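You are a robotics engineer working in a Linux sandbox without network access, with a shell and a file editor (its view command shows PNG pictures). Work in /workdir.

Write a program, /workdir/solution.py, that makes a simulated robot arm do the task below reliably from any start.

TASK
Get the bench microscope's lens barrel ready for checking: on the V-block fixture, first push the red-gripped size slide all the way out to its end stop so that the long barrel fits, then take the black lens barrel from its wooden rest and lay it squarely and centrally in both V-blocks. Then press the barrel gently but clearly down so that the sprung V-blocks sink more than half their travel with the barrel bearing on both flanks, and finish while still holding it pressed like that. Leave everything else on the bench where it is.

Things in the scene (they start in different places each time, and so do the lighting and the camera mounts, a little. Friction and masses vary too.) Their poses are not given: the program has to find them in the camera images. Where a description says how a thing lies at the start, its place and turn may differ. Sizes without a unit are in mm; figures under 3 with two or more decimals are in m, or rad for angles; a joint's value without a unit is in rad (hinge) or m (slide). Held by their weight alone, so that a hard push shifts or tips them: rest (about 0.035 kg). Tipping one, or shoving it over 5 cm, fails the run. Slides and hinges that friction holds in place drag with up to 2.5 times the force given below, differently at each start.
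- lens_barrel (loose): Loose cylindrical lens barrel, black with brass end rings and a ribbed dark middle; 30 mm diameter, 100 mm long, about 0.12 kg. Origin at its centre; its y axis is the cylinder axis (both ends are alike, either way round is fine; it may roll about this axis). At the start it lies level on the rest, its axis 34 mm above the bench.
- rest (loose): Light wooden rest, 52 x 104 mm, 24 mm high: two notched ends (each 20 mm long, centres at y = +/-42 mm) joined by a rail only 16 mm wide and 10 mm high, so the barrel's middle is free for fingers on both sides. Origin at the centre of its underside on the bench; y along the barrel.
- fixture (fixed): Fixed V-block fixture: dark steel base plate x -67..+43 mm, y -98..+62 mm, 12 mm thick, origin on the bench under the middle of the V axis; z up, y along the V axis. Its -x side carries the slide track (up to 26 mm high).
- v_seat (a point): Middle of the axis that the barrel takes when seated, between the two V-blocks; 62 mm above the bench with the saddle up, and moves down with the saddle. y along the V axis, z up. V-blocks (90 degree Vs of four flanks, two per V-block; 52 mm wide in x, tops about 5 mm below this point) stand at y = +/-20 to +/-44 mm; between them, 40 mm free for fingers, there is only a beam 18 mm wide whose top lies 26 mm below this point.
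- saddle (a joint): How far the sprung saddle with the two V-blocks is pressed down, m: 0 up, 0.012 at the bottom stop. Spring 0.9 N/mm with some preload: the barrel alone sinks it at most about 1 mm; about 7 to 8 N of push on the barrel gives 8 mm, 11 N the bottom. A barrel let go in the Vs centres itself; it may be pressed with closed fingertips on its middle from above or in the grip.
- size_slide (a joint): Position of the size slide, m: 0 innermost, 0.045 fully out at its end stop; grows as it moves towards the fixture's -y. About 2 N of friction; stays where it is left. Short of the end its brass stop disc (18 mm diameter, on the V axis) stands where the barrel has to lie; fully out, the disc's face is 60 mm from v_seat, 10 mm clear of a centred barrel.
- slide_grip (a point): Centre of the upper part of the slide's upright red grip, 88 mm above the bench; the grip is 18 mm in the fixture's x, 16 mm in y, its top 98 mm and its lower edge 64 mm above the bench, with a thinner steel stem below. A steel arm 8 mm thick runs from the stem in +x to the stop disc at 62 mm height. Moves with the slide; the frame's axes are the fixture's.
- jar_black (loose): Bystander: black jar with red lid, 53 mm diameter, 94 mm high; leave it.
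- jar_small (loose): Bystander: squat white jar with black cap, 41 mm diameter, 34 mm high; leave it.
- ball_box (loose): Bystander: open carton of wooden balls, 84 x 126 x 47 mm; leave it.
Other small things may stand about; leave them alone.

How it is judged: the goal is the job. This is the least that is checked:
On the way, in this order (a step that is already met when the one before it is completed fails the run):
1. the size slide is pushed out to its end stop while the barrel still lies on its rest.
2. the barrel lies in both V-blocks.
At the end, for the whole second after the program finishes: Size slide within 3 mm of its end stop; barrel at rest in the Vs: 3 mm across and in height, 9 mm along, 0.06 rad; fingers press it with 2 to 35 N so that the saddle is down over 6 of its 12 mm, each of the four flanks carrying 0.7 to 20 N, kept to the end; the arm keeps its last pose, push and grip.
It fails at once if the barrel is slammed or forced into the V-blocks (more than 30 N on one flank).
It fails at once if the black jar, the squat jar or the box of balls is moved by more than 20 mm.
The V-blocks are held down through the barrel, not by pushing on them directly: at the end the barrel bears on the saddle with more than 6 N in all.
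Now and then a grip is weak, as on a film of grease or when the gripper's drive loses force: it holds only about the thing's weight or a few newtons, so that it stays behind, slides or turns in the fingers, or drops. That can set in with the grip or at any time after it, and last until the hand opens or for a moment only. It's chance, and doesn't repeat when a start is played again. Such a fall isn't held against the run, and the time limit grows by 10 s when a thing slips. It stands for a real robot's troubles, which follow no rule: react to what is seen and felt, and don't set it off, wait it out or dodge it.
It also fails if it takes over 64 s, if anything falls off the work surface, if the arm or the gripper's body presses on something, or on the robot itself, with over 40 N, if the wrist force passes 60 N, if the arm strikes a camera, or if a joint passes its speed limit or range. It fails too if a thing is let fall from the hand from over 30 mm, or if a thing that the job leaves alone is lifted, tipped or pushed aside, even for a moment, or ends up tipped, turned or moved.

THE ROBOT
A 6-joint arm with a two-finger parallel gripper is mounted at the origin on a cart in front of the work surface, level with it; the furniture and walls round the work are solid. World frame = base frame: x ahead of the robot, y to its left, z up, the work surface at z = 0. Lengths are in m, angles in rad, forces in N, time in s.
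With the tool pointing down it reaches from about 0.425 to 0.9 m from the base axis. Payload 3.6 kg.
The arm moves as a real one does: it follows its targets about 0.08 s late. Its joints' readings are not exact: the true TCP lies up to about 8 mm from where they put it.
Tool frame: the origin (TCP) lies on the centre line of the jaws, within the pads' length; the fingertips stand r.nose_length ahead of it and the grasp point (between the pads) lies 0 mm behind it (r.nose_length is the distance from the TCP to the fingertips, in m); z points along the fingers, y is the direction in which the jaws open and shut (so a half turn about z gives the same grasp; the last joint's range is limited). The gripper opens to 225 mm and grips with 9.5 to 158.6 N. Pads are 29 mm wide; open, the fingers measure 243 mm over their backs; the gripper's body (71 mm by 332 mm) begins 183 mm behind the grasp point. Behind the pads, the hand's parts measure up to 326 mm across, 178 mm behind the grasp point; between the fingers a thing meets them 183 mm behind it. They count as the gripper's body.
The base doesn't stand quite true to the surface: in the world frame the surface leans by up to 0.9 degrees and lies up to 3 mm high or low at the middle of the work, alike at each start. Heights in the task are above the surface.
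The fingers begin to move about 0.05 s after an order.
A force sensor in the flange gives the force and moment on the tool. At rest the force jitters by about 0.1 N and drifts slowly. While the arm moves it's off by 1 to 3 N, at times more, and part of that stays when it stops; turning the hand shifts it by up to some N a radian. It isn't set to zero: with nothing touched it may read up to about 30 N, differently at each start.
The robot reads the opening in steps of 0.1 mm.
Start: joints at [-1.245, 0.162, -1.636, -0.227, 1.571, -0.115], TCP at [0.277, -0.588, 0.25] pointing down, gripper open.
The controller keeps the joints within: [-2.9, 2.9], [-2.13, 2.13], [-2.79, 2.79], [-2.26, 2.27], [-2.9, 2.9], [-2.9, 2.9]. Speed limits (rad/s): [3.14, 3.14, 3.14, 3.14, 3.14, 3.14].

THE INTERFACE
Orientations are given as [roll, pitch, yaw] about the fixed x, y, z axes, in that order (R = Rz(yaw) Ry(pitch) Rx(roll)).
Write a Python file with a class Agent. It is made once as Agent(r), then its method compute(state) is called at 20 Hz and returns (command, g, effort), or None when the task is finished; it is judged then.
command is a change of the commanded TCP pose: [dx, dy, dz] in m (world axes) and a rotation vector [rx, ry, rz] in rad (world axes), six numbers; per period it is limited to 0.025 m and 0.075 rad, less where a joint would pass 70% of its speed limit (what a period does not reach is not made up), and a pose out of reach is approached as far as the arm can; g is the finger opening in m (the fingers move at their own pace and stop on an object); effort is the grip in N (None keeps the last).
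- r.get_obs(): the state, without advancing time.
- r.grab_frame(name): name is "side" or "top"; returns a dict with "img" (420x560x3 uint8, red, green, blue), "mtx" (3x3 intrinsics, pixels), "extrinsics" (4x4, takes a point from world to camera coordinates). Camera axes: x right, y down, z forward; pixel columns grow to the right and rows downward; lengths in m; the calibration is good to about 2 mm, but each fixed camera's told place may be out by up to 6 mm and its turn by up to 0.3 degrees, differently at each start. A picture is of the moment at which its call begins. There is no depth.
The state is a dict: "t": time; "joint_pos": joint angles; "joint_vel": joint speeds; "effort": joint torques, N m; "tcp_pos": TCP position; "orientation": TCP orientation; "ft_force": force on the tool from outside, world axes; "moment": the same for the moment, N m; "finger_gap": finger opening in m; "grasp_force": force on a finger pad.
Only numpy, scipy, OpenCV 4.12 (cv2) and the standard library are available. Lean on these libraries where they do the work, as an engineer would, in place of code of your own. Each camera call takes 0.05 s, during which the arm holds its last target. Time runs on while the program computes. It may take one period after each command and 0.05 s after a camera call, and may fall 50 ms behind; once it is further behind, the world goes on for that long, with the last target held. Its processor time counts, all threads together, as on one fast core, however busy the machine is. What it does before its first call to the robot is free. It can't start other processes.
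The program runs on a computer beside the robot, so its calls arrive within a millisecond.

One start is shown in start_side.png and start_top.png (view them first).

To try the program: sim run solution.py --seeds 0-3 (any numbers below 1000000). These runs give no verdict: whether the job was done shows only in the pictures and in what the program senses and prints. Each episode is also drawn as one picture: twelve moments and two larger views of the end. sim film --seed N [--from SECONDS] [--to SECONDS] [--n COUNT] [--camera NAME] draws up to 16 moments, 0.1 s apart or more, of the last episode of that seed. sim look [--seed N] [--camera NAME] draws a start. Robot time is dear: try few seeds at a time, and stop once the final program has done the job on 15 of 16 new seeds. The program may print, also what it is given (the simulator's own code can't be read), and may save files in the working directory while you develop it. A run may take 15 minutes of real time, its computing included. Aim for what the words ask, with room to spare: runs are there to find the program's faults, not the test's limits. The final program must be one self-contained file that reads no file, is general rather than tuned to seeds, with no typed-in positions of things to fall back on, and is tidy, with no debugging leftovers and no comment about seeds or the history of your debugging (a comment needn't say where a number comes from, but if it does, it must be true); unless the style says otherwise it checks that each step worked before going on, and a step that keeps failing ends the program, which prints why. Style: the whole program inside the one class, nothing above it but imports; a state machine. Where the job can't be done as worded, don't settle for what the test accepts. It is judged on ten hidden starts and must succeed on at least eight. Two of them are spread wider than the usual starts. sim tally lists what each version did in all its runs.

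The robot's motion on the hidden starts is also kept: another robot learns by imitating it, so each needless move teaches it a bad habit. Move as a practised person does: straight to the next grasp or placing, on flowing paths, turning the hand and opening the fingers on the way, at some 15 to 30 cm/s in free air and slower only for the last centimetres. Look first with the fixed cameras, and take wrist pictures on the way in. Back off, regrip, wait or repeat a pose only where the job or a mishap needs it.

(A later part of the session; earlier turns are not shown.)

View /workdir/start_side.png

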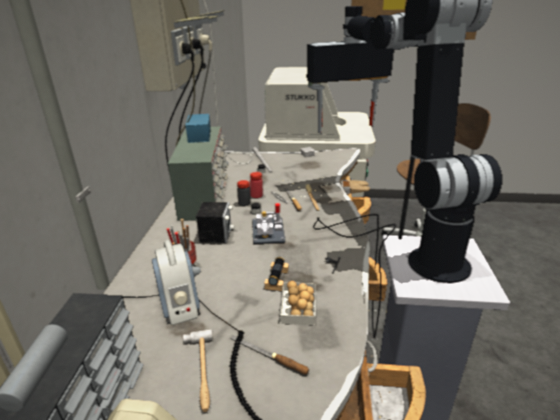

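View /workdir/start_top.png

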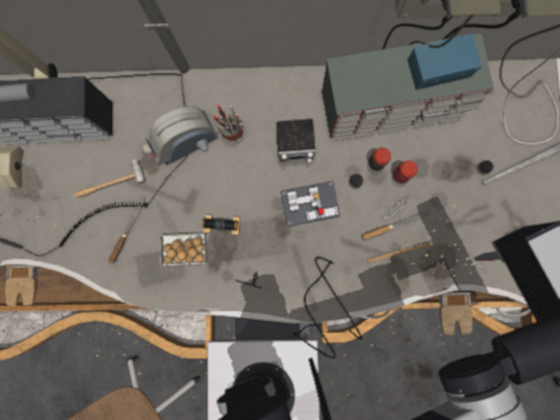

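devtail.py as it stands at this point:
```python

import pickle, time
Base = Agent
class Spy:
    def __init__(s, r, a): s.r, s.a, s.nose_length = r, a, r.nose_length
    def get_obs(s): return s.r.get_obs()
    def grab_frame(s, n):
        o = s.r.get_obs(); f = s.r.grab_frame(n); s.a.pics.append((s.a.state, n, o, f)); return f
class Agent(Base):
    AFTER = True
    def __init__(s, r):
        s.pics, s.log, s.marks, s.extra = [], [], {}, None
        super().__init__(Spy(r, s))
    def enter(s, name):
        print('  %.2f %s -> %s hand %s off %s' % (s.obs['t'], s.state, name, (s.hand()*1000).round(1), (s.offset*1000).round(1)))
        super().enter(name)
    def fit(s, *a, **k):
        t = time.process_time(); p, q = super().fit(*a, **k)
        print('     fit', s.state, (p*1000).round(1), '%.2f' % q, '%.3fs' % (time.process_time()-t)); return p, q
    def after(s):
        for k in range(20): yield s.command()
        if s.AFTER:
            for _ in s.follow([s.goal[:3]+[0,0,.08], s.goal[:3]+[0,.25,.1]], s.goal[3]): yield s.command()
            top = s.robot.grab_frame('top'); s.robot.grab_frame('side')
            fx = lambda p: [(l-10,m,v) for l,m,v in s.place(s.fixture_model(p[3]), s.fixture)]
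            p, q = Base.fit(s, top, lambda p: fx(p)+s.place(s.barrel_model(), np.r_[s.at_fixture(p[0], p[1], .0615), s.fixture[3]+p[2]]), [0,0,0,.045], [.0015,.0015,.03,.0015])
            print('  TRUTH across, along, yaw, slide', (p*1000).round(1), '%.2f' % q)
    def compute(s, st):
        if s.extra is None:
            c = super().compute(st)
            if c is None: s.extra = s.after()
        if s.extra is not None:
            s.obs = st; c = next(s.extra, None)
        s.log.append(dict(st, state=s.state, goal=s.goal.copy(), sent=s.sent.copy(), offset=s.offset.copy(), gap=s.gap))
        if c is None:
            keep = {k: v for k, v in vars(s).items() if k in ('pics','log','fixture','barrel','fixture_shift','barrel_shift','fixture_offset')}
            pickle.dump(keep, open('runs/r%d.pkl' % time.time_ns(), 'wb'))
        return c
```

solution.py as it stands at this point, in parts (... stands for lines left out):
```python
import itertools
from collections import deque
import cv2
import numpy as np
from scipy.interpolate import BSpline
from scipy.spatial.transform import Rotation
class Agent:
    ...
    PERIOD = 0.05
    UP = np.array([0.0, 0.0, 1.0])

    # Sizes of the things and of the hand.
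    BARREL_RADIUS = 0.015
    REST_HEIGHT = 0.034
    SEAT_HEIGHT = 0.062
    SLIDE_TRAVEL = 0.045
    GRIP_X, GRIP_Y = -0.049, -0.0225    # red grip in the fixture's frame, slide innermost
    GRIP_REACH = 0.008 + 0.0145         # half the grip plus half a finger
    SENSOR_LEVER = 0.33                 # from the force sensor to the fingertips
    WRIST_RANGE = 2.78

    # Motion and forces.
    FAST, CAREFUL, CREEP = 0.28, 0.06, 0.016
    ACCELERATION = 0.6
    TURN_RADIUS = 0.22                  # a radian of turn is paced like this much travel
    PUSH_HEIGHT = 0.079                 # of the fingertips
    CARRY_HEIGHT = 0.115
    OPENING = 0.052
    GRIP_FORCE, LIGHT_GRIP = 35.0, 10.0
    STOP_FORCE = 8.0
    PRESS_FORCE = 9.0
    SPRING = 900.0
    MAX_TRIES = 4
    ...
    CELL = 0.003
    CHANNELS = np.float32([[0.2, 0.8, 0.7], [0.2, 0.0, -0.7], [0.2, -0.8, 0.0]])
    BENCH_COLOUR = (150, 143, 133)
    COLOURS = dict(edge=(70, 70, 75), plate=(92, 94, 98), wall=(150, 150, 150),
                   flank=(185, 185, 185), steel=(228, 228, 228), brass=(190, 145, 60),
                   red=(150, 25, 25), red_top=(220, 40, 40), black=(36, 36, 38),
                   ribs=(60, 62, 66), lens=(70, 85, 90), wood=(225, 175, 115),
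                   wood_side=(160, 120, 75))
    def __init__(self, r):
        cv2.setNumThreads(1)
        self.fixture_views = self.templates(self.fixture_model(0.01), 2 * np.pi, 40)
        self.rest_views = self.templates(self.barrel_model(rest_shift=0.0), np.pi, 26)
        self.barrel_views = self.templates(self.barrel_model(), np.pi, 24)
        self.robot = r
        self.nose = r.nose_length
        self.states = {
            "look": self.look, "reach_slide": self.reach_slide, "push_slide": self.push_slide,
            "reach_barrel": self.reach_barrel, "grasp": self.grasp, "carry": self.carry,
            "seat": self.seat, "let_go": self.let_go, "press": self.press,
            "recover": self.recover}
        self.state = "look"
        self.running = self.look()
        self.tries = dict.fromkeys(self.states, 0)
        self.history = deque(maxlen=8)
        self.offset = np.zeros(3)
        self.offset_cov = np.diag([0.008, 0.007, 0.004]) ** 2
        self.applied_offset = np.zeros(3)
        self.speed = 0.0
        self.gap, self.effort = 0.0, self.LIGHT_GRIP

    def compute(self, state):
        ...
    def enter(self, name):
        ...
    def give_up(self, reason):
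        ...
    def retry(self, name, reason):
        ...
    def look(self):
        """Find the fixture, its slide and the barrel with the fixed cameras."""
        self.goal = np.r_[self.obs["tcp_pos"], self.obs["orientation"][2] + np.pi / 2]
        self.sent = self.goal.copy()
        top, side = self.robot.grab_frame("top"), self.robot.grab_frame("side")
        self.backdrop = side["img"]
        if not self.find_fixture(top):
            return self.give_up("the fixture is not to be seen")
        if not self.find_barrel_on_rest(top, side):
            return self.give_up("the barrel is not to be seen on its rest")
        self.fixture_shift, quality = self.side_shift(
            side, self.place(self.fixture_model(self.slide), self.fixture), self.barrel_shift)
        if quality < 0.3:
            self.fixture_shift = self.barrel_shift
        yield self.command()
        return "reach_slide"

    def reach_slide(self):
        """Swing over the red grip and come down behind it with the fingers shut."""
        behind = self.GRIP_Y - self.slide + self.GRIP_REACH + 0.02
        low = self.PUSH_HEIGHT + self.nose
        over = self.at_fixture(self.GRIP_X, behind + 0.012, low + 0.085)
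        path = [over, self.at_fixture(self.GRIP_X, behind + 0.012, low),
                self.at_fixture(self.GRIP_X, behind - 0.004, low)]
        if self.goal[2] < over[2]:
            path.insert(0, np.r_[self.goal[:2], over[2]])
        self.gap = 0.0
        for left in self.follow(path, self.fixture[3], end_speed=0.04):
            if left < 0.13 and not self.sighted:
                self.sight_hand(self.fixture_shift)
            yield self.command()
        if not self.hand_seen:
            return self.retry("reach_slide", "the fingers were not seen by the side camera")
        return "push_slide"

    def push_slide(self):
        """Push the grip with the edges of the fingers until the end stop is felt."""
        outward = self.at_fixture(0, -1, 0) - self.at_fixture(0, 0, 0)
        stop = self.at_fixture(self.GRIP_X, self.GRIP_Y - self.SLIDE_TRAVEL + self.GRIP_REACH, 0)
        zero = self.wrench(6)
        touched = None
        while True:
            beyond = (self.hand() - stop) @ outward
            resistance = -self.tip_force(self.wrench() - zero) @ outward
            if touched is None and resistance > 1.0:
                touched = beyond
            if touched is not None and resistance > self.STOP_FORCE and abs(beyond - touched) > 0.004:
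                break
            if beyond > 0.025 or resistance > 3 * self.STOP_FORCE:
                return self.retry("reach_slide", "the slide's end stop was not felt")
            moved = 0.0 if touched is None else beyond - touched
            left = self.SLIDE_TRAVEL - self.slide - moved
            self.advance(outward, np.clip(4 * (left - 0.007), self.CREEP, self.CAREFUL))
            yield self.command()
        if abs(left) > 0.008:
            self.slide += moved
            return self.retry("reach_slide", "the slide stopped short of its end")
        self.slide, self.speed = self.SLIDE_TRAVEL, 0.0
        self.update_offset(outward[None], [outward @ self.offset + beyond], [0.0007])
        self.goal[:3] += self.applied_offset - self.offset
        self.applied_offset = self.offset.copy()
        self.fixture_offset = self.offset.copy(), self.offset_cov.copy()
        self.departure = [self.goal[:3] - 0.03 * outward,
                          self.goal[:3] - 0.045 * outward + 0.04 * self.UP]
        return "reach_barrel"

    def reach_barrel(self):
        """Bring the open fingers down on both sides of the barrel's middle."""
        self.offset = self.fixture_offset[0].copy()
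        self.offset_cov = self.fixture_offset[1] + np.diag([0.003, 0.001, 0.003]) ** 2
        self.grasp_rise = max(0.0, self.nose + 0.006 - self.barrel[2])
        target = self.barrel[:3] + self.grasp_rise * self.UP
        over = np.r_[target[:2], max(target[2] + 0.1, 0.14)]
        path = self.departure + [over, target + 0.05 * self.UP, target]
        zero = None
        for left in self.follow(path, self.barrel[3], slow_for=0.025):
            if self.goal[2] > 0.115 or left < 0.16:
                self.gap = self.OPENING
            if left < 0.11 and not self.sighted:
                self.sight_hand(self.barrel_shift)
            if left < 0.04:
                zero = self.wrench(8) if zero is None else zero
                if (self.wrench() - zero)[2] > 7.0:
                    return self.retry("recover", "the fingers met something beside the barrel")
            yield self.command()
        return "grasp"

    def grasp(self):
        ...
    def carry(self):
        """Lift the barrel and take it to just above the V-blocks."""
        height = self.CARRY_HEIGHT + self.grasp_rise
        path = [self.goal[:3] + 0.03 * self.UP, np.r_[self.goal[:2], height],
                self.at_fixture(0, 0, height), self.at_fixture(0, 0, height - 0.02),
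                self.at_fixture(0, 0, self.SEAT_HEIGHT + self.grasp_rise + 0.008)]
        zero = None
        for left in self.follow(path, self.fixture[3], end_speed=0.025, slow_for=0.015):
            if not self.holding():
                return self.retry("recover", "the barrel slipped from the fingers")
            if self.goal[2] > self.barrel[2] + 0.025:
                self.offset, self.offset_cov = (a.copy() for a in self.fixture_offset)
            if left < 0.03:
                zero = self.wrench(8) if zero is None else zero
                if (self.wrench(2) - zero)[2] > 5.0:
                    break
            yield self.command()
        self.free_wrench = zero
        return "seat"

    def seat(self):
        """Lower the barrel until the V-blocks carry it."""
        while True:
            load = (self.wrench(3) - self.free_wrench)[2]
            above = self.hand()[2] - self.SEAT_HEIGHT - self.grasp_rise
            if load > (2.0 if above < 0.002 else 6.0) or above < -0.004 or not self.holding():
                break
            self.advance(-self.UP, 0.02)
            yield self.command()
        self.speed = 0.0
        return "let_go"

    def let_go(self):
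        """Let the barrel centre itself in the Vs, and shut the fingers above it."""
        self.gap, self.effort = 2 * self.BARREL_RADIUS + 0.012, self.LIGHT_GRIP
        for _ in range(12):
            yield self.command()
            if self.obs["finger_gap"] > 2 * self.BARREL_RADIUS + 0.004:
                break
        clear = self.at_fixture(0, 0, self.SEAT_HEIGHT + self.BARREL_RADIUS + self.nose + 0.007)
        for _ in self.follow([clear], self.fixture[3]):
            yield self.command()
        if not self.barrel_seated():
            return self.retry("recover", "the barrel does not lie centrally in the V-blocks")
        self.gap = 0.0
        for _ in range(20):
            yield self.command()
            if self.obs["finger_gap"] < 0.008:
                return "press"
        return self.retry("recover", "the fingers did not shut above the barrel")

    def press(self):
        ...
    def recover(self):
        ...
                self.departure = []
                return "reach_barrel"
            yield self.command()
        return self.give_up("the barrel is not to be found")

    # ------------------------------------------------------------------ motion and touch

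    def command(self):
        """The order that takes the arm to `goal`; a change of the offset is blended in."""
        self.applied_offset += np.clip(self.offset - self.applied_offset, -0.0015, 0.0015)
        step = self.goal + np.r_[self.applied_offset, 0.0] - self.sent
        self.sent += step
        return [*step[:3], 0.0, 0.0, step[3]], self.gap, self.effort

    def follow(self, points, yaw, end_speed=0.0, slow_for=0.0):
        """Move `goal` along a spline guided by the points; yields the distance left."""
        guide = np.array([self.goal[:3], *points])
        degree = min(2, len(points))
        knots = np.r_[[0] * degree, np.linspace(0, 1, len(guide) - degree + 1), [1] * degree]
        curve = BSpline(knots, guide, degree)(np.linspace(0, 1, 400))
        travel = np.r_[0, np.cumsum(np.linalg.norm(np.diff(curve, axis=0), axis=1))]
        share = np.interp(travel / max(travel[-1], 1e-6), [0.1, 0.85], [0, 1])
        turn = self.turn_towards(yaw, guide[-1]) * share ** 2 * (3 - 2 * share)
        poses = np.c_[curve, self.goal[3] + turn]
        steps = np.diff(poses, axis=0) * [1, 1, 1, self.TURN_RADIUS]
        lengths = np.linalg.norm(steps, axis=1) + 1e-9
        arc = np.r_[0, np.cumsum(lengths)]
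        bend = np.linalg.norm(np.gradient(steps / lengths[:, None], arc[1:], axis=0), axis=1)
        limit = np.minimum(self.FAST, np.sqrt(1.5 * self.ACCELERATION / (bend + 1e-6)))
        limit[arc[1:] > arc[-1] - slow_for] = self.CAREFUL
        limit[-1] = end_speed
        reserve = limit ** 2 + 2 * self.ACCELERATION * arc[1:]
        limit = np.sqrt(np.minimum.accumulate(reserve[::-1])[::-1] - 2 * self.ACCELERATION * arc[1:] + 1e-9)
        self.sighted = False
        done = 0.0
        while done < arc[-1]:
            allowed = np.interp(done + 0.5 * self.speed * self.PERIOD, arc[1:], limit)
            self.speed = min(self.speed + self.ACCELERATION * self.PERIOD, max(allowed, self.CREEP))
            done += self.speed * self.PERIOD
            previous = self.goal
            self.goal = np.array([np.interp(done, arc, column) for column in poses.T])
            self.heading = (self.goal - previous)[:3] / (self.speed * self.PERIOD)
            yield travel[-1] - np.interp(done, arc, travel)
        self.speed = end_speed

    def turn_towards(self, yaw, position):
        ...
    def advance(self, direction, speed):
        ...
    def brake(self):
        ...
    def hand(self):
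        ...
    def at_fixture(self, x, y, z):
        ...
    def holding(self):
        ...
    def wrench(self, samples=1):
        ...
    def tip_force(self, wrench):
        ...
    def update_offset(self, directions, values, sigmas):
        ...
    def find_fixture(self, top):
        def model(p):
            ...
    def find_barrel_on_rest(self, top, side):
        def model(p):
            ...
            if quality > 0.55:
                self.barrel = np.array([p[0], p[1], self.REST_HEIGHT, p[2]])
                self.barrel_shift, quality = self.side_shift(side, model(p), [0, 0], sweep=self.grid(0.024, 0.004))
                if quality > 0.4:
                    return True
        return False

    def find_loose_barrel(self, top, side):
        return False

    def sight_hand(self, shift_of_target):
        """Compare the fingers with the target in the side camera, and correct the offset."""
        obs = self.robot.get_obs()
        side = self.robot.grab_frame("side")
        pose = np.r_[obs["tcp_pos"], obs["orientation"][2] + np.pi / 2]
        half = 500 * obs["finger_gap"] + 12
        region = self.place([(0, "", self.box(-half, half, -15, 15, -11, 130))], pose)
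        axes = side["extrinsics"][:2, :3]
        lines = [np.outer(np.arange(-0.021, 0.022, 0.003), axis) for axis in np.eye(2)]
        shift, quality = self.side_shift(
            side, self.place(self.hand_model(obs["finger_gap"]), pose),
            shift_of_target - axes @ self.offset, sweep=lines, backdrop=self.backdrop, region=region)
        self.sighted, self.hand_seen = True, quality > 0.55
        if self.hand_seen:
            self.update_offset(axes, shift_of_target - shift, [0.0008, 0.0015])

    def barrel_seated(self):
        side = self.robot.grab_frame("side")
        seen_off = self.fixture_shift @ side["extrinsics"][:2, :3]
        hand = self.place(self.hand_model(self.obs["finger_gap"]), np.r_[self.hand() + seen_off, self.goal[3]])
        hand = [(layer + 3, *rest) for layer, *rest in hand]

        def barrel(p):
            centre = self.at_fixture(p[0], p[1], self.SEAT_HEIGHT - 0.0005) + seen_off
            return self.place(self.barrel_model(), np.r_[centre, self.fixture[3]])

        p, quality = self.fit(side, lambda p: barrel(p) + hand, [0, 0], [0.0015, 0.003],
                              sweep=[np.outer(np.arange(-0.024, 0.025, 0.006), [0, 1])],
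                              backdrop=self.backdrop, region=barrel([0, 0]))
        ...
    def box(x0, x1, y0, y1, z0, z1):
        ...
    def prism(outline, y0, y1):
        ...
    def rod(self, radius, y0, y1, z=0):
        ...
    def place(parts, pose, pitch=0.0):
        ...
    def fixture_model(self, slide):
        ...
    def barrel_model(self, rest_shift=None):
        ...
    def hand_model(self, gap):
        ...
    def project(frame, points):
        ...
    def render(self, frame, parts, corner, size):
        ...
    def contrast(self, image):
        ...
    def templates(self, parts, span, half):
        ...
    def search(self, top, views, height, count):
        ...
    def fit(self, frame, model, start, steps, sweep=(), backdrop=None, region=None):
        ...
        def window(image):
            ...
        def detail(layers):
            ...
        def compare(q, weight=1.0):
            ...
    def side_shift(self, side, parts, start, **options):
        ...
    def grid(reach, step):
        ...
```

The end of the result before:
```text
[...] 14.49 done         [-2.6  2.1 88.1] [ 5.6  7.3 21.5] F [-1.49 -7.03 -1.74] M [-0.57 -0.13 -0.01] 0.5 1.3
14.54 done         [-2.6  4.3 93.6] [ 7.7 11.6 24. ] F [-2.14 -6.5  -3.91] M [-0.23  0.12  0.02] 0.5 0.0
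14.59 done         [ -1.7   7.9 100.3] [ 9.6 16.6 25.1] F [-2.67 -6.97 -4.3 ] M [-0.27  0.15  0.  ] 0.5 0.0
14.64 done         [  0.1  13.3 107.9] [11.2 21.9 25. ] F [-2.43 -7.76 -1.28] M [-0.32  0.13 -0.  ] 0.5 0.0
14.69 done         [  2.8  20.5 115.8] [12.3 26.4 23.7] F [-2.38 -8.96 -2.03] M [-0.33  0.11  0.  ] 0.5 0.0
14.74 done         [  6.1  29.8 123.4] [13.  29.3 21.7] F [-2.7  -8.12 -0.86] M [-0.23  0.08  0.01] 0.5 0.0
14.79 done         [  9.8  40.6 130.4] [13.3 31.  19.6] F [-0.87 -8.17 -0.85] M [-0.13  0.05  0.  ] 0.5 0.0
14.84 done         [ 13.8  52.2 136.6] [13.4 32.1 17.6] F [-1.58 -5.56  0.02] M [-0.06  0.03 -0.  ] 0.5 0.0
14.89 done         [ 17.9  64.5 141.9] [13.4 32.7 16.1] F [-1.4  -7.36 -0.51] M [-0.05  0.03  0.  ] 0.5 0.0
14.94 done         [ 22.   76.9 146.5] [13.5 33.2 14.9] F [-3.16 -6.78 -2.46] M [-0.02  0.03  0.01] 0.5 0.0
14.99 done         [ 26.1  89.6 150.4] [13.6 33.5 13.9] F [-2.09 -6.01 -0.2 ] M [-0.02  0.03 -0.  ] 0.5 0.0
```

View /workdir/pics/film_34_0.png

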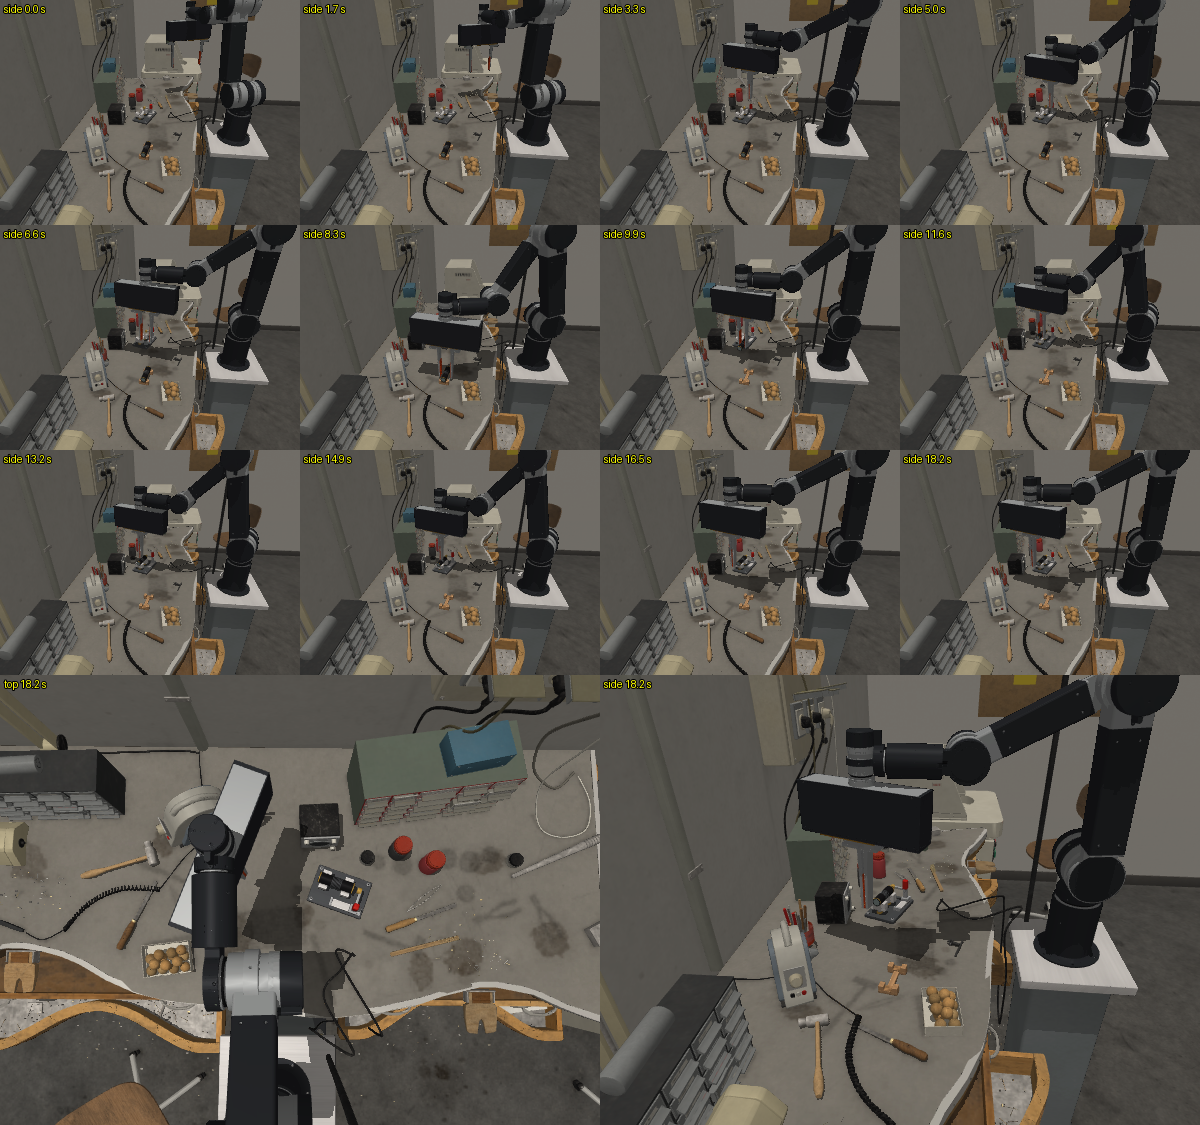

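```bash
cd /workdir; cat > kin.py <<'E'
import pickle,numpy as np
from scipy.optimize import least_squares
from scipy.spatial.transform import Rotation
np.set_printoptions(suppress=True,linewidth=220,precision=2)
L=[s for i in range(6) for s in pickle.load(open(f'data/hov{i}.pkl','rb'))['log']]
Q=np.array([s['joint_pos'] for s in L]);P=np.array([s['tcp_pos'] for s in L])
r=P[:,0]*np.cos(Q[:,0])+P[:,1]*np.sin(Q[:,0])
def fk(k,Q):
    a=Q[...,1];b=a-Q[...,2];c=b+Q[...,3]
    w=k[0]+1j*k[1]+(k[2]+1j*k[3])*np.exp(-1j*a)+(k[4]+1j*k[5])*np.exp(-1j*b)+(k[6]+1j*k[7])*np.exp(-1j*c)
    return w,c
def res(k):
    w=fk(k,Q)[0];return np.r_[w.real-r,w.imag-P[:,2]]
S=least_squares(res,[0,.2,0,.4,0,.35,.4,.2]);K=S.x
def ik(p,q0):
    rr=np.sqrt(p[0]**2+p[1]**2-.0748**2)
    def f(x):
        w,c=fk(K,np.r_[0,x]);return [w.real-rr,w.imag-p[2],c-np.pi/2]
    return np.r_[np.arctan2(p[1],p[0])-np.arctan2(.0748,rr),least_squares(f,q0[1:4],xtol=1e-12).x]
if __name__=='__main__':
  print((K*1000),np.std(S.fun)*1000)
  d=pickle.load(open('runs/s0.pkl','rb'));log=d['log']
  bias=np.array([.277,-.588,.25])-log[0]['tcp_pos'];bias=np.array([0,-.0003,.0005])
  for a,b in((8.1,9.1),(11.1,13.1)):
   prev=None
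   for l in log:
    if a<l['t']<b:
        qc=ik(l['sent'][:3]+bias,l['joint_pos'])
        if prev is None:q0=l['joint_pos'][:4]
        print('%.2f'%l['t'],'cmd',(qc-q0)*1000,'q',(l['joint_pos'][:4]-q0)*1000,'tau',l['effort'][:4]);prev=qc
E
python3 kin.py
```

```text
[ -0.   279.9    0.   429.4   -0.   344.54 376.78 240.9 ] 2.1791447922932106e-07
8.14 cmd [ 0.09 -0.08 -0.92 -0.34] q [0. 0. 0. 0.] tau [ 12.92  -7.56  11.39 -17.99]
8.19 cmd [ 0.09 -0.08 -0.92 -0.34] q [ 0.08  0.04 -0.14 -0.22] tau [ 12.93  -7.04  11.23 -17.98]
8.24 cmd [ 0.09 -0.08 -0.92 -0.34] q [ 0.15 -0.01 -0.21 -0.31] tau [ 12.9   -7.62  11.08 -17.99]
8.29 cmd [ 0.09 -0.08 -0.92 -0.34] q [ 0.22  0.06 -0.35 -0.35] tau [ 12.83  -7.77  11.74 -18.02]
8.34 cmd [ 0.09 -5.3   1.26  7.06] q [ 0.28  0.02 -0.38 -0.34] tau [ 12.98  -7.83  10.86 -17.97]
8.39 cmd [  0.09 -15.62   5.69  21.81] q [ 0.25  0.03 -0.4  -0.32] tau [ 12.99 -31.55  14.62 -13.23]
8.44 cmd [  0.09 -30.82  12.48  43.79] q [ 0.26 -0.46 -0.33  0.19] tau [ 13.   -72.9   26.72  -1.44]
8.49 cmd [  0.09 -50.55  21.78  72.83] q [ 0.2  -6.39 -0.32 10.03] tau [ 13.   -72.54  45.71  -1.43]
8.54 cmd [  0.09 -74.35  33.81 108.66] q [  0.23 -18.24   2.38  29.95] tau [ 13.01 -73.5   49.91  -3.71]
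8.59 cmd [ -0.4  -97.99  52.02 150.51] q [  0.28 -35.23   9.28  55.65] tau [ 12.98 -72.35  49.61  -2.59]
8.64 cmd [  -0.84 -121.81   69.81  192.12] q [  0.27 -56.32  20.12  87.74] tau [ 11.21 -67.39  51.52  -1.92]
8.69 cmd [  -0.84 -142.01   82.96  225.47] q [  0.29 -79.41  35.07 125.63] tau [  8.53 -64.91  50.52  -2.31]
8.74 cmd [  -0.84 -157.52   93.75  251.77] q [   0.31 -102.77   51.83  165.11] tau [  7.87 -59.01  47.43  -3.27]
8.79 cmd [  -1.83 -169.08  101.7   271.28] q [   0.29 -124.19   66.91  200.6 ] tau [  8.41 -54.15  46.9   -3.69]
8.84 cmd [  -7.4  -180.99  107.96  289.45] q [   0.25 -142.09   79.16  230.01] tau [  5.13 -52.25  47.16  -4.21]
8.89 cmd [ -18.45 -193.61  112.44  306.55] q [   0.22 -156.14   88.68  253.43] tau [-15.29 -55.86  48.24  -3.97]
8.94 cmd [ -34.12 -205.85  114.93  321.28] q [  -2.09 -168.71   95.87  273.42] tau [-19.34 -57.6   49.39  -4.05]
8.99 cmd [ -53.84 -217.54  115.88  333.92] q [  -9.62 -181.02  101.11  291.37] tau [-19.68 -57.11  49.6   -4.23]
9.04 cmd [ -77.35 -228.59  115.69  344.78] q [ -22.26 -193.26  104.65  307.22] tau [-19.81 -56.49  49.89  -4.27]
9.09 cmd [-104.55 -238.82  114.73  354.05] q [ -39.56 -205.15  106.5   320.98] tau [-19.6  -55.29  49.92  -4.45]
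11.14 cmd [-0.15  4.22 -2.7  -6.38] q [0. 0. 0. 0.] tau [-12.26  -4.85  14.58 -18.68]
11.19 cmd [-0.15  4.22 -2.7  -6.38] q [-0.08  2.7  -1.59 -4.01] tau [-11.93  -7.85  15.34 -18.05]
11.24 cmd [-0.15  4.22 -2.7  -6.38] q [-0.05  3.93 -2.36 -5.89] tau [-12.03  -7.9   15.3  -18.34]
11.29 cmd [-0.15 -0.16 -0.28  0.43] q [-0.03  4.37 -2.43 -6.54] tau [-11.97  -6.61  14.36 -17.99]
11.34 cmd [-0.15 -8.82  4.63 13.99] q [-0.1   4.42 -2.44 -6.64] tau [-11.86 -26.    18.91 -13.9 ]
11.39 cmd [ -0.15 -21.54  12.1   34.19] q [-0.02  4.27 -2.48 -6.36] tau [-11.76 -70.03  32.44  -1.65]
11.44 cmd [ -0.15 -38.01  22.29  60.85] q [ 0.01 -0.21 -2.27  2.11] tau [-11.55 -71.07  51.39  -1.82]
11.49 cmd [ -0.15 -56.34  34.37  91.25] q [ -0.12 -10.01   1.61  20.73] tau [-11.57 -70.75  52.78  -3.59]
11.54 cmd [ -0.15 -69.31  43.43 113.29] q [ -0.1  -24.08   9.66  44.12] tau [-11.59 -67.86  51.67  -2.78]
11.59 cmd [ -0.15 -78.4   50.05 128.99] q [ -0.1  -40.5   20.22  70.65] tau [-11.62 -58.03  48.48  -3.65]
11.64 cmd [ -0.15 -83.6   53.94 138.09] q [ -0.09 -55.08  30.26  94.36] tau [-11.54 -53.56  47.01  -4.05]
11.69 cmd [ -0.15 -85.53  55.41 141.49] q [ -0.07 -66.33  38.24 112.72] tau [-11.57 -51.81  46.59  -4.49]
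11.74 cmd [ -0.15 -86.52  56.17 143.23] q [ -0.   -73.91  43.81 125.54] tau [-11.48 -52.64  47.8   -4.92]
11.79 cmd [ -0.15 -86.52  56.17 143.23] q [ -0.08 -78.41  47.76 133.44] tau [-11.34 -54.38  48.35  -4.92]
11.89 cmd [ -0.15 -86.52  56.17 143.23] q [ -0.08 -82.53  51.9  139.7 ] tau [-11.09 -56.34  49.01  -4.69]
11.94 cmd [ -0.15 -86.52  56.17 143.23] q [ -0.02 -83.5   52.89 140.71] tau [-10.99 -56.95  49.29  -4.69]
11.99 cmd [ -0.15 -86.52  56.17 143.23] q [ -0.11 -84.05  53.64 141.32] tau [-10.89 -57.06  49.43  -4.67]
12.04 cmd [ -0.15 -86.52  56.17 143.23] q [ -0.04 -84.59  54.26 141.77] tau [-10.74 -57.16  49.46  -4.66]
12.09 cmd [ -0.15 -86.52  56.17 143.23] q [ -0.02 -85.03  54.76 142.07] tau [-10.58 -57.13  49.47  -4.67]
12.14 cmd [ -0.15 -86.52  56.17 143.23] q [ -0.04 -85.36  55.17 142.3 ] tau [-10.53 -57.12  49.57  -4.66]
12.19 cmd [ -0.15 -83.5   53.87 137.91] q [ -0.07 -85.63  55.45 142.46] tau [-10.36 -57.11  49.59  -4.67]
12.24 cmd [ -0.15 -80.45  51.58 132.57] q [ -0.07 -85.75  55.52 142.56] tau [-10.27 -46.    46.46  -7.76]
12.29 cmd [ -0.15 -77.38  49.29 127.22] q [ -0.03 -85.72  55.57 142.57] tau [-10.11 -21.72  38.4  -15.65]
12.34 cmd [ -0.15 -74.29  47.02 121.86] q [  0.02 -85.71  55.49 141.49] tau [-10.06  -1.24  29.29 -20.63]
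12.39 cmd [ -0.15 -71.17  44.76 116.48] q [ -0.1  -84.22  55.56 135.82] tau [ -9.87  -0.86  18.91 -18.49]
12.44 cmd [ -0.15 -68.03  42.51 111.09] q [ -0.05 -81.37  55.07 128.85] tau [ -9.74  -0.98  14.23 -17.34]
12.49 cmd [ -0.15 -64.93  40.32 105.79] q [ -0.07 -77.79  52.66 122.29] tau [ -9.66  -2.24  15.44 -17.79]
12.54 cmd [ -0.15 -61.83  38.15 100.53] q [ -0.05 -73.8   49.33 116.36] tau [ -9.6   -3.42  16.41 -18.36]
12.59 cmd [ -0.15 -58.68  35.97  95.2 ] q [ -0.08 -69.82  45.97 110.39] tau [ -9.44  -3.05  15.62 -17.83]
12.64 cmd [ -0.15 -55.85  34.04  90.43] q [ -0.1  -65.97  43.03 104.22] tau [ -9.27  -2.11  14.28 -17.15]
12.69 cmd [ -0.15 -53.78  32.63  86.96] q [ -0.04 -62.25  40.3   98.23] tau [ -9.17  -1.86  13.44 -16.48]
12.74 cmd [ -0.15 -52.34  31.67  84.56] q [  0.01 -58.87  37.81  92.86] tau [ -9.1   -2.45  13.28 -15.97]
12.79 cmd [ -0.15 -51.28  30.96  82.79] q [ -0.   -56.14  35.96  88.79] tau [ -9.09  -2.23  12.77 -15.78]
12.84 cmd [ -0.15 -50.46  30.41  81.42] q [ -0.06 -54.34  34.7   85.61] tau [ -9.03  -1.66  12.48 -15.64]
12.89 cmd [ -0.15 -49.8   29.96  80.3 ] q [ -0.07 -53.01  33.84  83.43] tau [ -9.02  -1.37  12.33 -15.74]
12.94 cmd [ -0.15 -49.38  29.68  79.61] q [ -0.01 -52.02  33.18  81.71] tau [ -9.06  -1.1   12.32 -15.76]
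12.99 cmd [ -0.15 -49.38  29.68  79.61] q [ -0.06 -51.26  32.65  80.47] tau [ -9.08  -1.12  12.31 -15.69]
13.04 cmd [ -0.15 -49.38  29.68  79.61] q [ -0.05 -50.73  32.33  79.66] tau [ -9.05  -1.29  12.35 -15.64]
13.09 cmd [ -0.15 -49.38  29.68  79.61] q [ -0.04 -50.56  32.22  79.26] tau [ -9.05  -1.01  12.2  -15.69]
```

```bash
cd /workdir; python3 - <<'E'
s=open('solution.py').read()
def rep(a,b,n=1):
    global s
    assert s.count(a)>=1,a
    s=s.replace(a,b)
def between(a,b,new):
    global s
    i=s.index(a);j=s.index(b,i);s=s[:i]+new+s[j:]
rep("-0.049, -0.0225 ","-0.049, -0.024  ")
rep("    WRIST_RANGE = 2.78\n","    WRIST_RANGE = 2.78\n    SWAY = 0.004                        # radial stray from joint friction when rising turns to sinking\n")
rep("0.28, 0.06, 0.016","0.28, 0.06, 0.014")
rep("        self.speed = 0.0\n        self.gap, self.effort = 0.0","        self.speed, self.climbing, self.sway = 0.0, 0.0, 0.0\n        self.gap, self.effort = 0.0")
between("    def command(self):","    def follow(",'''    def command(self):
        """The order that takes the arm to `goal`, with changes of the offset blended in."""
        self.applied_offset += np.clip(self.offset - self.applied_offset, -0.0015, 0.0015)
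        climb = self.goal[2] - self.last_height
        self.last_height = self.goal[2]
        if abs(climb) > 0.0008 and np.sign(climb) != self.climbing:
            self.sway = self.SWAY * abs(self.climbing) * np.sign(climb)
            self.climbing = np.sign(climb)
        radial = np.r_[self.goal[:2], 0.0] / np.hypot(*self.goal[:2])
        step = self.goal + np.r_[self.applied_offset + self.sway * radial, 0.0] - self.sent
        self.sent += step
        self.sway *= 0.93
        return [*step[:3], 0.0, 0.0, step[3]], self.gap, self.effort

''')
rep("        self.sent = self.goal.copy()\n","        self.sent, self.last_height = self.goal.copy(), self.goal[2]\n")
rep("end_speed=0.0, slow_for=0.0):","end_speed=0.0, slow_start=0.0, slow_end=0.0):")
rep("limit[arc[1:] > arc[-1] - slow_for]","limit[(arc[1:] < slow_start) | (arc[1:] > arc[-1] - slow_end)]")
rep("slow_for=0.025","slow_end=0.02")
rep("end_speed=0.025, slow_for=0.015","end_speed=0.025, slow_start=0.012, slow_end=0.01")
rep("self.follow([clear], self.fixture[3])","self.follow([clear], self.fixture[3], slow_start=0.008)")
rep("if left < 0.13 and not","if left < 0.10 and not")
rep("""        self.goal[:3] += self.applied_offset - self.offset
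""","""        self.goal[:3] = self.hand()
        self.last_height = self.goal[2]
""")
between("    def find_loose_barrel(","    def sight_hand(",'''    def find_loose_barrel(self, top, side):
        """Find the barrel wherever it lies: its place from above, its height from the side."""
        eye = np.linalg.inv(top["extrinsics"])[:3, 3]
        seen_off = self.barrel_shift @ side["extrinsics"][:2, :3]
        parts, found = self.barrel_model(), []
        for guess in self.search(top, self.barrel_views, 0.03, 4):
            p, above = self.fit(top, lambda p: self.place(parts, [p[0], p[1], 0.03, p[2]]), guess, [0.0015, 0.0015, 0.03])
            ray = (eye - [p[0], p[1], 0.03]) / (eye[2] - 0.03)

            def pose(height):
                return np.r_[[p[0], p[1], 0.03] + (height - 0.03) * ray, p[2]]

            def model(q):
                return self.place(parts, pose(q[0]) + np.r_[seen_off, 0.0] + [q[2], 0, 0, 0], pitch=q[1])

            q, aside = self.fit(side, model, [0.04, 0.0, 0.0], [0.0015, 0.04, 0.0015],
                                sweep=[np.outer(np.arange(-0.028, 0.037, 0.004), [1, 0, 0])],
                                region=model([0.02, 0, 0]) + model([0.07, 0, 0]))
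            if 0.008 < q[0] < 0.09 and abs(q[2]) < 0.008:
                found.append((above + aside, pose(max(q[0], self.BARREL_RADIUS)), q[1]))
        if not found or max(entry[0] for entry in found) < 0.9:
            return False
        _, self.barrel, pitch = max(found, key=lambda entry: entry[0])
        self.barrel_shift = self.side_shift(side, self.place(parts, self.barrel, pitch), self.barrel_shift)[0]
        return True

''')
open('solution.py','w').write(s)
t=open('devtail.py').read()
t=t.replace("pickle.dump(keep, open('runs/r%d.pkl' % time.time_ns(), 'wb'))","n='runs/r%d.pkl' % time.time_ns(); pickle.dump(keep, open(n, 'wb')); print('LOG', n)")
t=t.replace("for _ in s.follow([s.goal[:3]+[0,0,.08], s.goal[:3]+[0,.25,.1]], s.goal[3]): yield s.command()","for _ in s.follow([s.goal[:3]+[0,0,.04],s.goal[:3]+[0,0,.09], s.goal[:3]+[-.03,.25,.1]], s.goal[3],slow_start=.012): yield s.command()")
open('devtail.py','w').write(t)
E
cat > go.sh <<'E'
#!/bin/bash
cat solution.py devtail.py $2 > dev.py; sim run dev.py --seeds $1 > out.txt; cat out.txt >> all.txt
python3 - <<'P'
import re,os
for l in open('out.txt'):
    m=re.match(r'seed (\d+):',l)
    if m:k=m[1]
    if 'LOG' in l:os.rename(l.split()[-1],f'runs/s{k}.pkl')
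    else:print(l,end='')
P
E
cat > probey.py <<'E'
Dev=Agent
class Agent(Dev):
    def let_go(s):
        s.gap=.040
        for k in range(10): yield s.command()
        ax=s.at_fixture(0,1,0)-s.at_fixture(0,0,0);out=[]
        for sg in (1,-1):
            z=s.wrench(5)
            for k in range(60):
                s.advance(sg*ax,.008);yield s.command()
                if k>3 and -sg*s.tip_force(s.wrench()-z)@ax>2:break
            out.append((s.hand()-s.fixture[:3])@ax*1000)
            for _ in s.follow([np.r_[s.fixture[:2],s.goal[2]]],s.goal[3]): yield s.command()
            for k in range(8): yield s.command()
        print('  GAP',np.round(out,1),'centre %.1f'%np.mean(out))
        return (yield from super().let_go())
E
./go.sh 2-5 probey.py
```

```text
seed 2: ran (22.15 s, 1.15 s of it while the program computed)
  peaks (forces smoothed over 0.04 s; joint_speed as a share of its limit): {'wrist_N': 11.5, 'joint_speed': 0.33}
  printed:
         fit look [ 525.2  -31.9 -287.     9.8] 0.76 0.116s
         fit look [ 480.6  305.5 -266.8   -1.3] 0.77 0.036s
         fit look [-1.2  6.5] 0.76 0.235s
         fit look [-3.8  5.8] 0.51 0.048s
      1.06 look -> reach_slide hand [ 277.3 -587.6  249. ] off [0. 0. 0.]
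         fit reach_slide [-8.2  1.2] 0.81 0.032s
      4.31 reach_slide -> push_slide hand [481.3 -10.   93.7] off [-4.9  3.9 -2.4]
      5.81 push_slide -> reach_barrel hand [464.7 -62.6  92.2] off [-4.5  1.2 -3.7]
         fit reach_barrel [-11.2  -3.6] 0.81 0.040s
      8.61 reach_barrel -> grasp hand [480.5 305.1  35.6] off [-9.7  1.6 -8.9]
      8.91 grasp -> carry hand [480.5 305.2  34.8] off [-9.7  1.6 -8.9]
      11.51 carry -> seat hand [524.  -32.   72.1] off [-4.5  1.2 -3.7]
      12.06 seat -> let_go hand [524.6 -32.1  61. ] off [-4.5  1.2 -3.7]
      GAP [ 5.9 -5.2] centre 0.4
         fit let_go [-1.8 -9.3] 0.77 0.031s
      16.36 let_go -> press hand [527.  -31.8  95.6] off [-4.5  1.2 -3.7]
      17.51 press -> done hand [525.1 -31.7  78.8] off [-4.5  1.2 -3.7]
      TRUTH across, along, yaw, slide [ 0.5  1.6  9.3 45.6] 0.55
seed 3: ran (22.39 s, 1.04 s of it while the program computed)
  peaks (forces smoothed over 0.04 s; joint_speed as a share of its limit): {'wrist_N': 16.11, 'joint_speed': 0.43}
  printed:
         fit look [458.  -81.2  56.1   8.7] 0.81 0.083s
         fit look [ 509.7  117.  -862.1    2.9] 0.82 0.041s
         fit look [-1.1 -0.6] 0.72 0.211s
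         fit look [ 0.7 -2.7] 0.62 0.028s
      0.97 look -> reach_slide hand [ 277.2 -587.6  249.1] off [0. 0. 0.]
         fit reach_slide [  0.5 -13.1] 0.88 0.031s
      3.82 reach_slide -> push_slide hand [410.5 -75.4  94. ] off [-1.9  9.6 -5.2]
      5.22 push_slide -> reach_barrel hand [ 411.7 -130.4   90.6] off [-1.8  9.3 -5.4]
         fit reach_barrel [ -1.5 -14.5] 0.74 0.049s
      7.92 reach_barrel -> grasp hand [509.9 116.5  35.7] off [-2.1  9.5 -9.3]
      8.22 grasp -> carry hand [509.5 116.7  34.8] off [-2.1  9.5 -9.3]
      10.57 carry -> seat hand [457.6 -80.6  74.9] off [-1.8  9.3 -5.4]
      11.17 seat -> let_go hand [457.4 -81.6  60. ] off [-1.8  9.3 -5.4]
      GAP [ 6.2 -4.3] centre 1.0
         fit let_go [-0.4  0. ] 0.58 0.024s
      15.32 let_go -> press hand [459.4 -81.4  95.3] off [-1.8  9.3 -5.4]
      17.77 press -> done hand [456.  -80.6  80.7] off [-1.8  9.3 -5.4]
      TRUTH across, along, yaw, slide [ 0.  -2.9 -1.7 45. ] 0.81
seed 4: ran (21.72 s, 0.97 s of it while the program computed)
  peaks (forces smoothed over 0.04 s; joint_speed as a share of its limit): {'wrist_N': 11.55, 'joint_speed': 0.33}
  printed:
         fit look [ 555.1 -103.5 -293.7    9.7] 0.87 0.116s
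         fit look [ 4.372e+02  1.957e+02 -6.060e+01  1.000e-01] 0.83 0.024s
         fit look [-5.3  1. ] 0.78 0.188s
         fit look [-7.6  0.9] 0.55 0.028s
      1.00 look -> reach_slide hand [ 277.2 -587.6  249. ] off [0. 0. 0.]
         fit reach_slide [-2.3 -4.2] 0.87 0.034s
      4.05 reach_slide -> push_slide hand [511.  -80.9  92.6] off [ 4.3  5.5 -2.8]
      5.60 push_slide -> reach_barrel hand [ 493.5 -133.5   92.2] off [ 4.8  2.  -4.6]
         fit reach_barrel [-4.5 -7. ] 0.63 0.044s
      8.30 reach_barrel -> grasp hand [437.3 195.4  36.2] off [ 0.6  2.2 -7.4]
      8.60 grasp -> carry hand [437.1 195.3  34.8] off [ 0.6  2.2 -7.4]
      11.15 carry -> seat hand [ 555.5 -103.8   73.1] off [ 4.8  2.  -4.6]
      11.80 seat -> let_go hand [ 554.5 -104.    59.1] off [ 4.8  2.  -4.6]
      GAP [ 6.  -4.7] centre 0.6
         fit let_go [-0.6  0.5] 0.76 0.024s
      16.10 let_go -> press hand [ 556.9 -104.    95.8] off [ 4.8  2.  -4.6]
      17.20 press -> done hand [ 554.5 -103.3   78.8] off [ 4.8  2.  -4.6]
      TRUTH across, along, yaw, slide [-0.4 -1.   1.2 45.4] 0.87
seed 5: ran (21.89 s, 1.09 s of it while the program computed)
  peaks (forces smoothed over 0.04 s; joint_speed as a share of its limit): {'wrist_N': 15.71, 'joint_speed': 0.35}
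  printed:
         fit look [ 564.6 -125.7 -151.9    9.4] 0.86 0.096s
         fit look [ 462.2  214.1 -732.1   -4.7] 0.82 0.095s
         fit look [-0.   0.5] 0.66 0.223s
         fit look [-2.4 -0.8] 0.48 0.048s
      1.10 look -> reach_slide hand [ 277.2 -587.7  249.1] off [0. 0. 0.]
         fit reach_slide [ -0.8 -10.3] 0.89 0.039s
      4.05 reach_slide -> push_slide hand [ 518.5 -109.8   93.4] off [ 0.8  9.  -4.8]
      5.60 push_slide -> reach_barrel hand [ 506.1 -163.9   91.3] off [ 1.3  3.7 -7.5]
         fit reach_barrel [-3.  -9.9] 0.51 0.048s
      8.55 reach_barrel -> grasp hand [462.2 213.6  35.8] off [ 1.3  3.7 -7.5]
      8.85 grasp -> carry hand [462.  213.9  34.7] off [ 1.3  3.7 -7.5]
      11.60 carry -> seat hand [ 564.9 -125.8   73. ] off [ 1.3  3.7 -7.5]
      12.05 seat -> let_go hand [ 564.1 -126.    63.2] off [ 1.3  3.7 -7.5]
      GAP [ 6.  -4.7] centre 0.6
         fit let_go [-1.5 -3.4] 0.70 0.035s
      16.35 let_go -> press hand [ 566.6 -126.4   95.9] off [ 1.3  3.7 -7.5]
      17.35 press -> done hand [ 564.  -125.5   81.8] off [ 1.3  3.7 -7.5]
      TRUTH across, along, yaw, slide [-0.2 -6.  -1.  45.2] 0.84
seed 2 drawn, picture: /workdir/pics/film_38_2.png
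seed 3 drawn, picture: /workdir/pics/film_38_3.png
seed 4 drawn, picture: /workdir/pics/film_38_4.png
seed 5 drawn, picture: /workdir/pics/film_38_5.png
4 run
```

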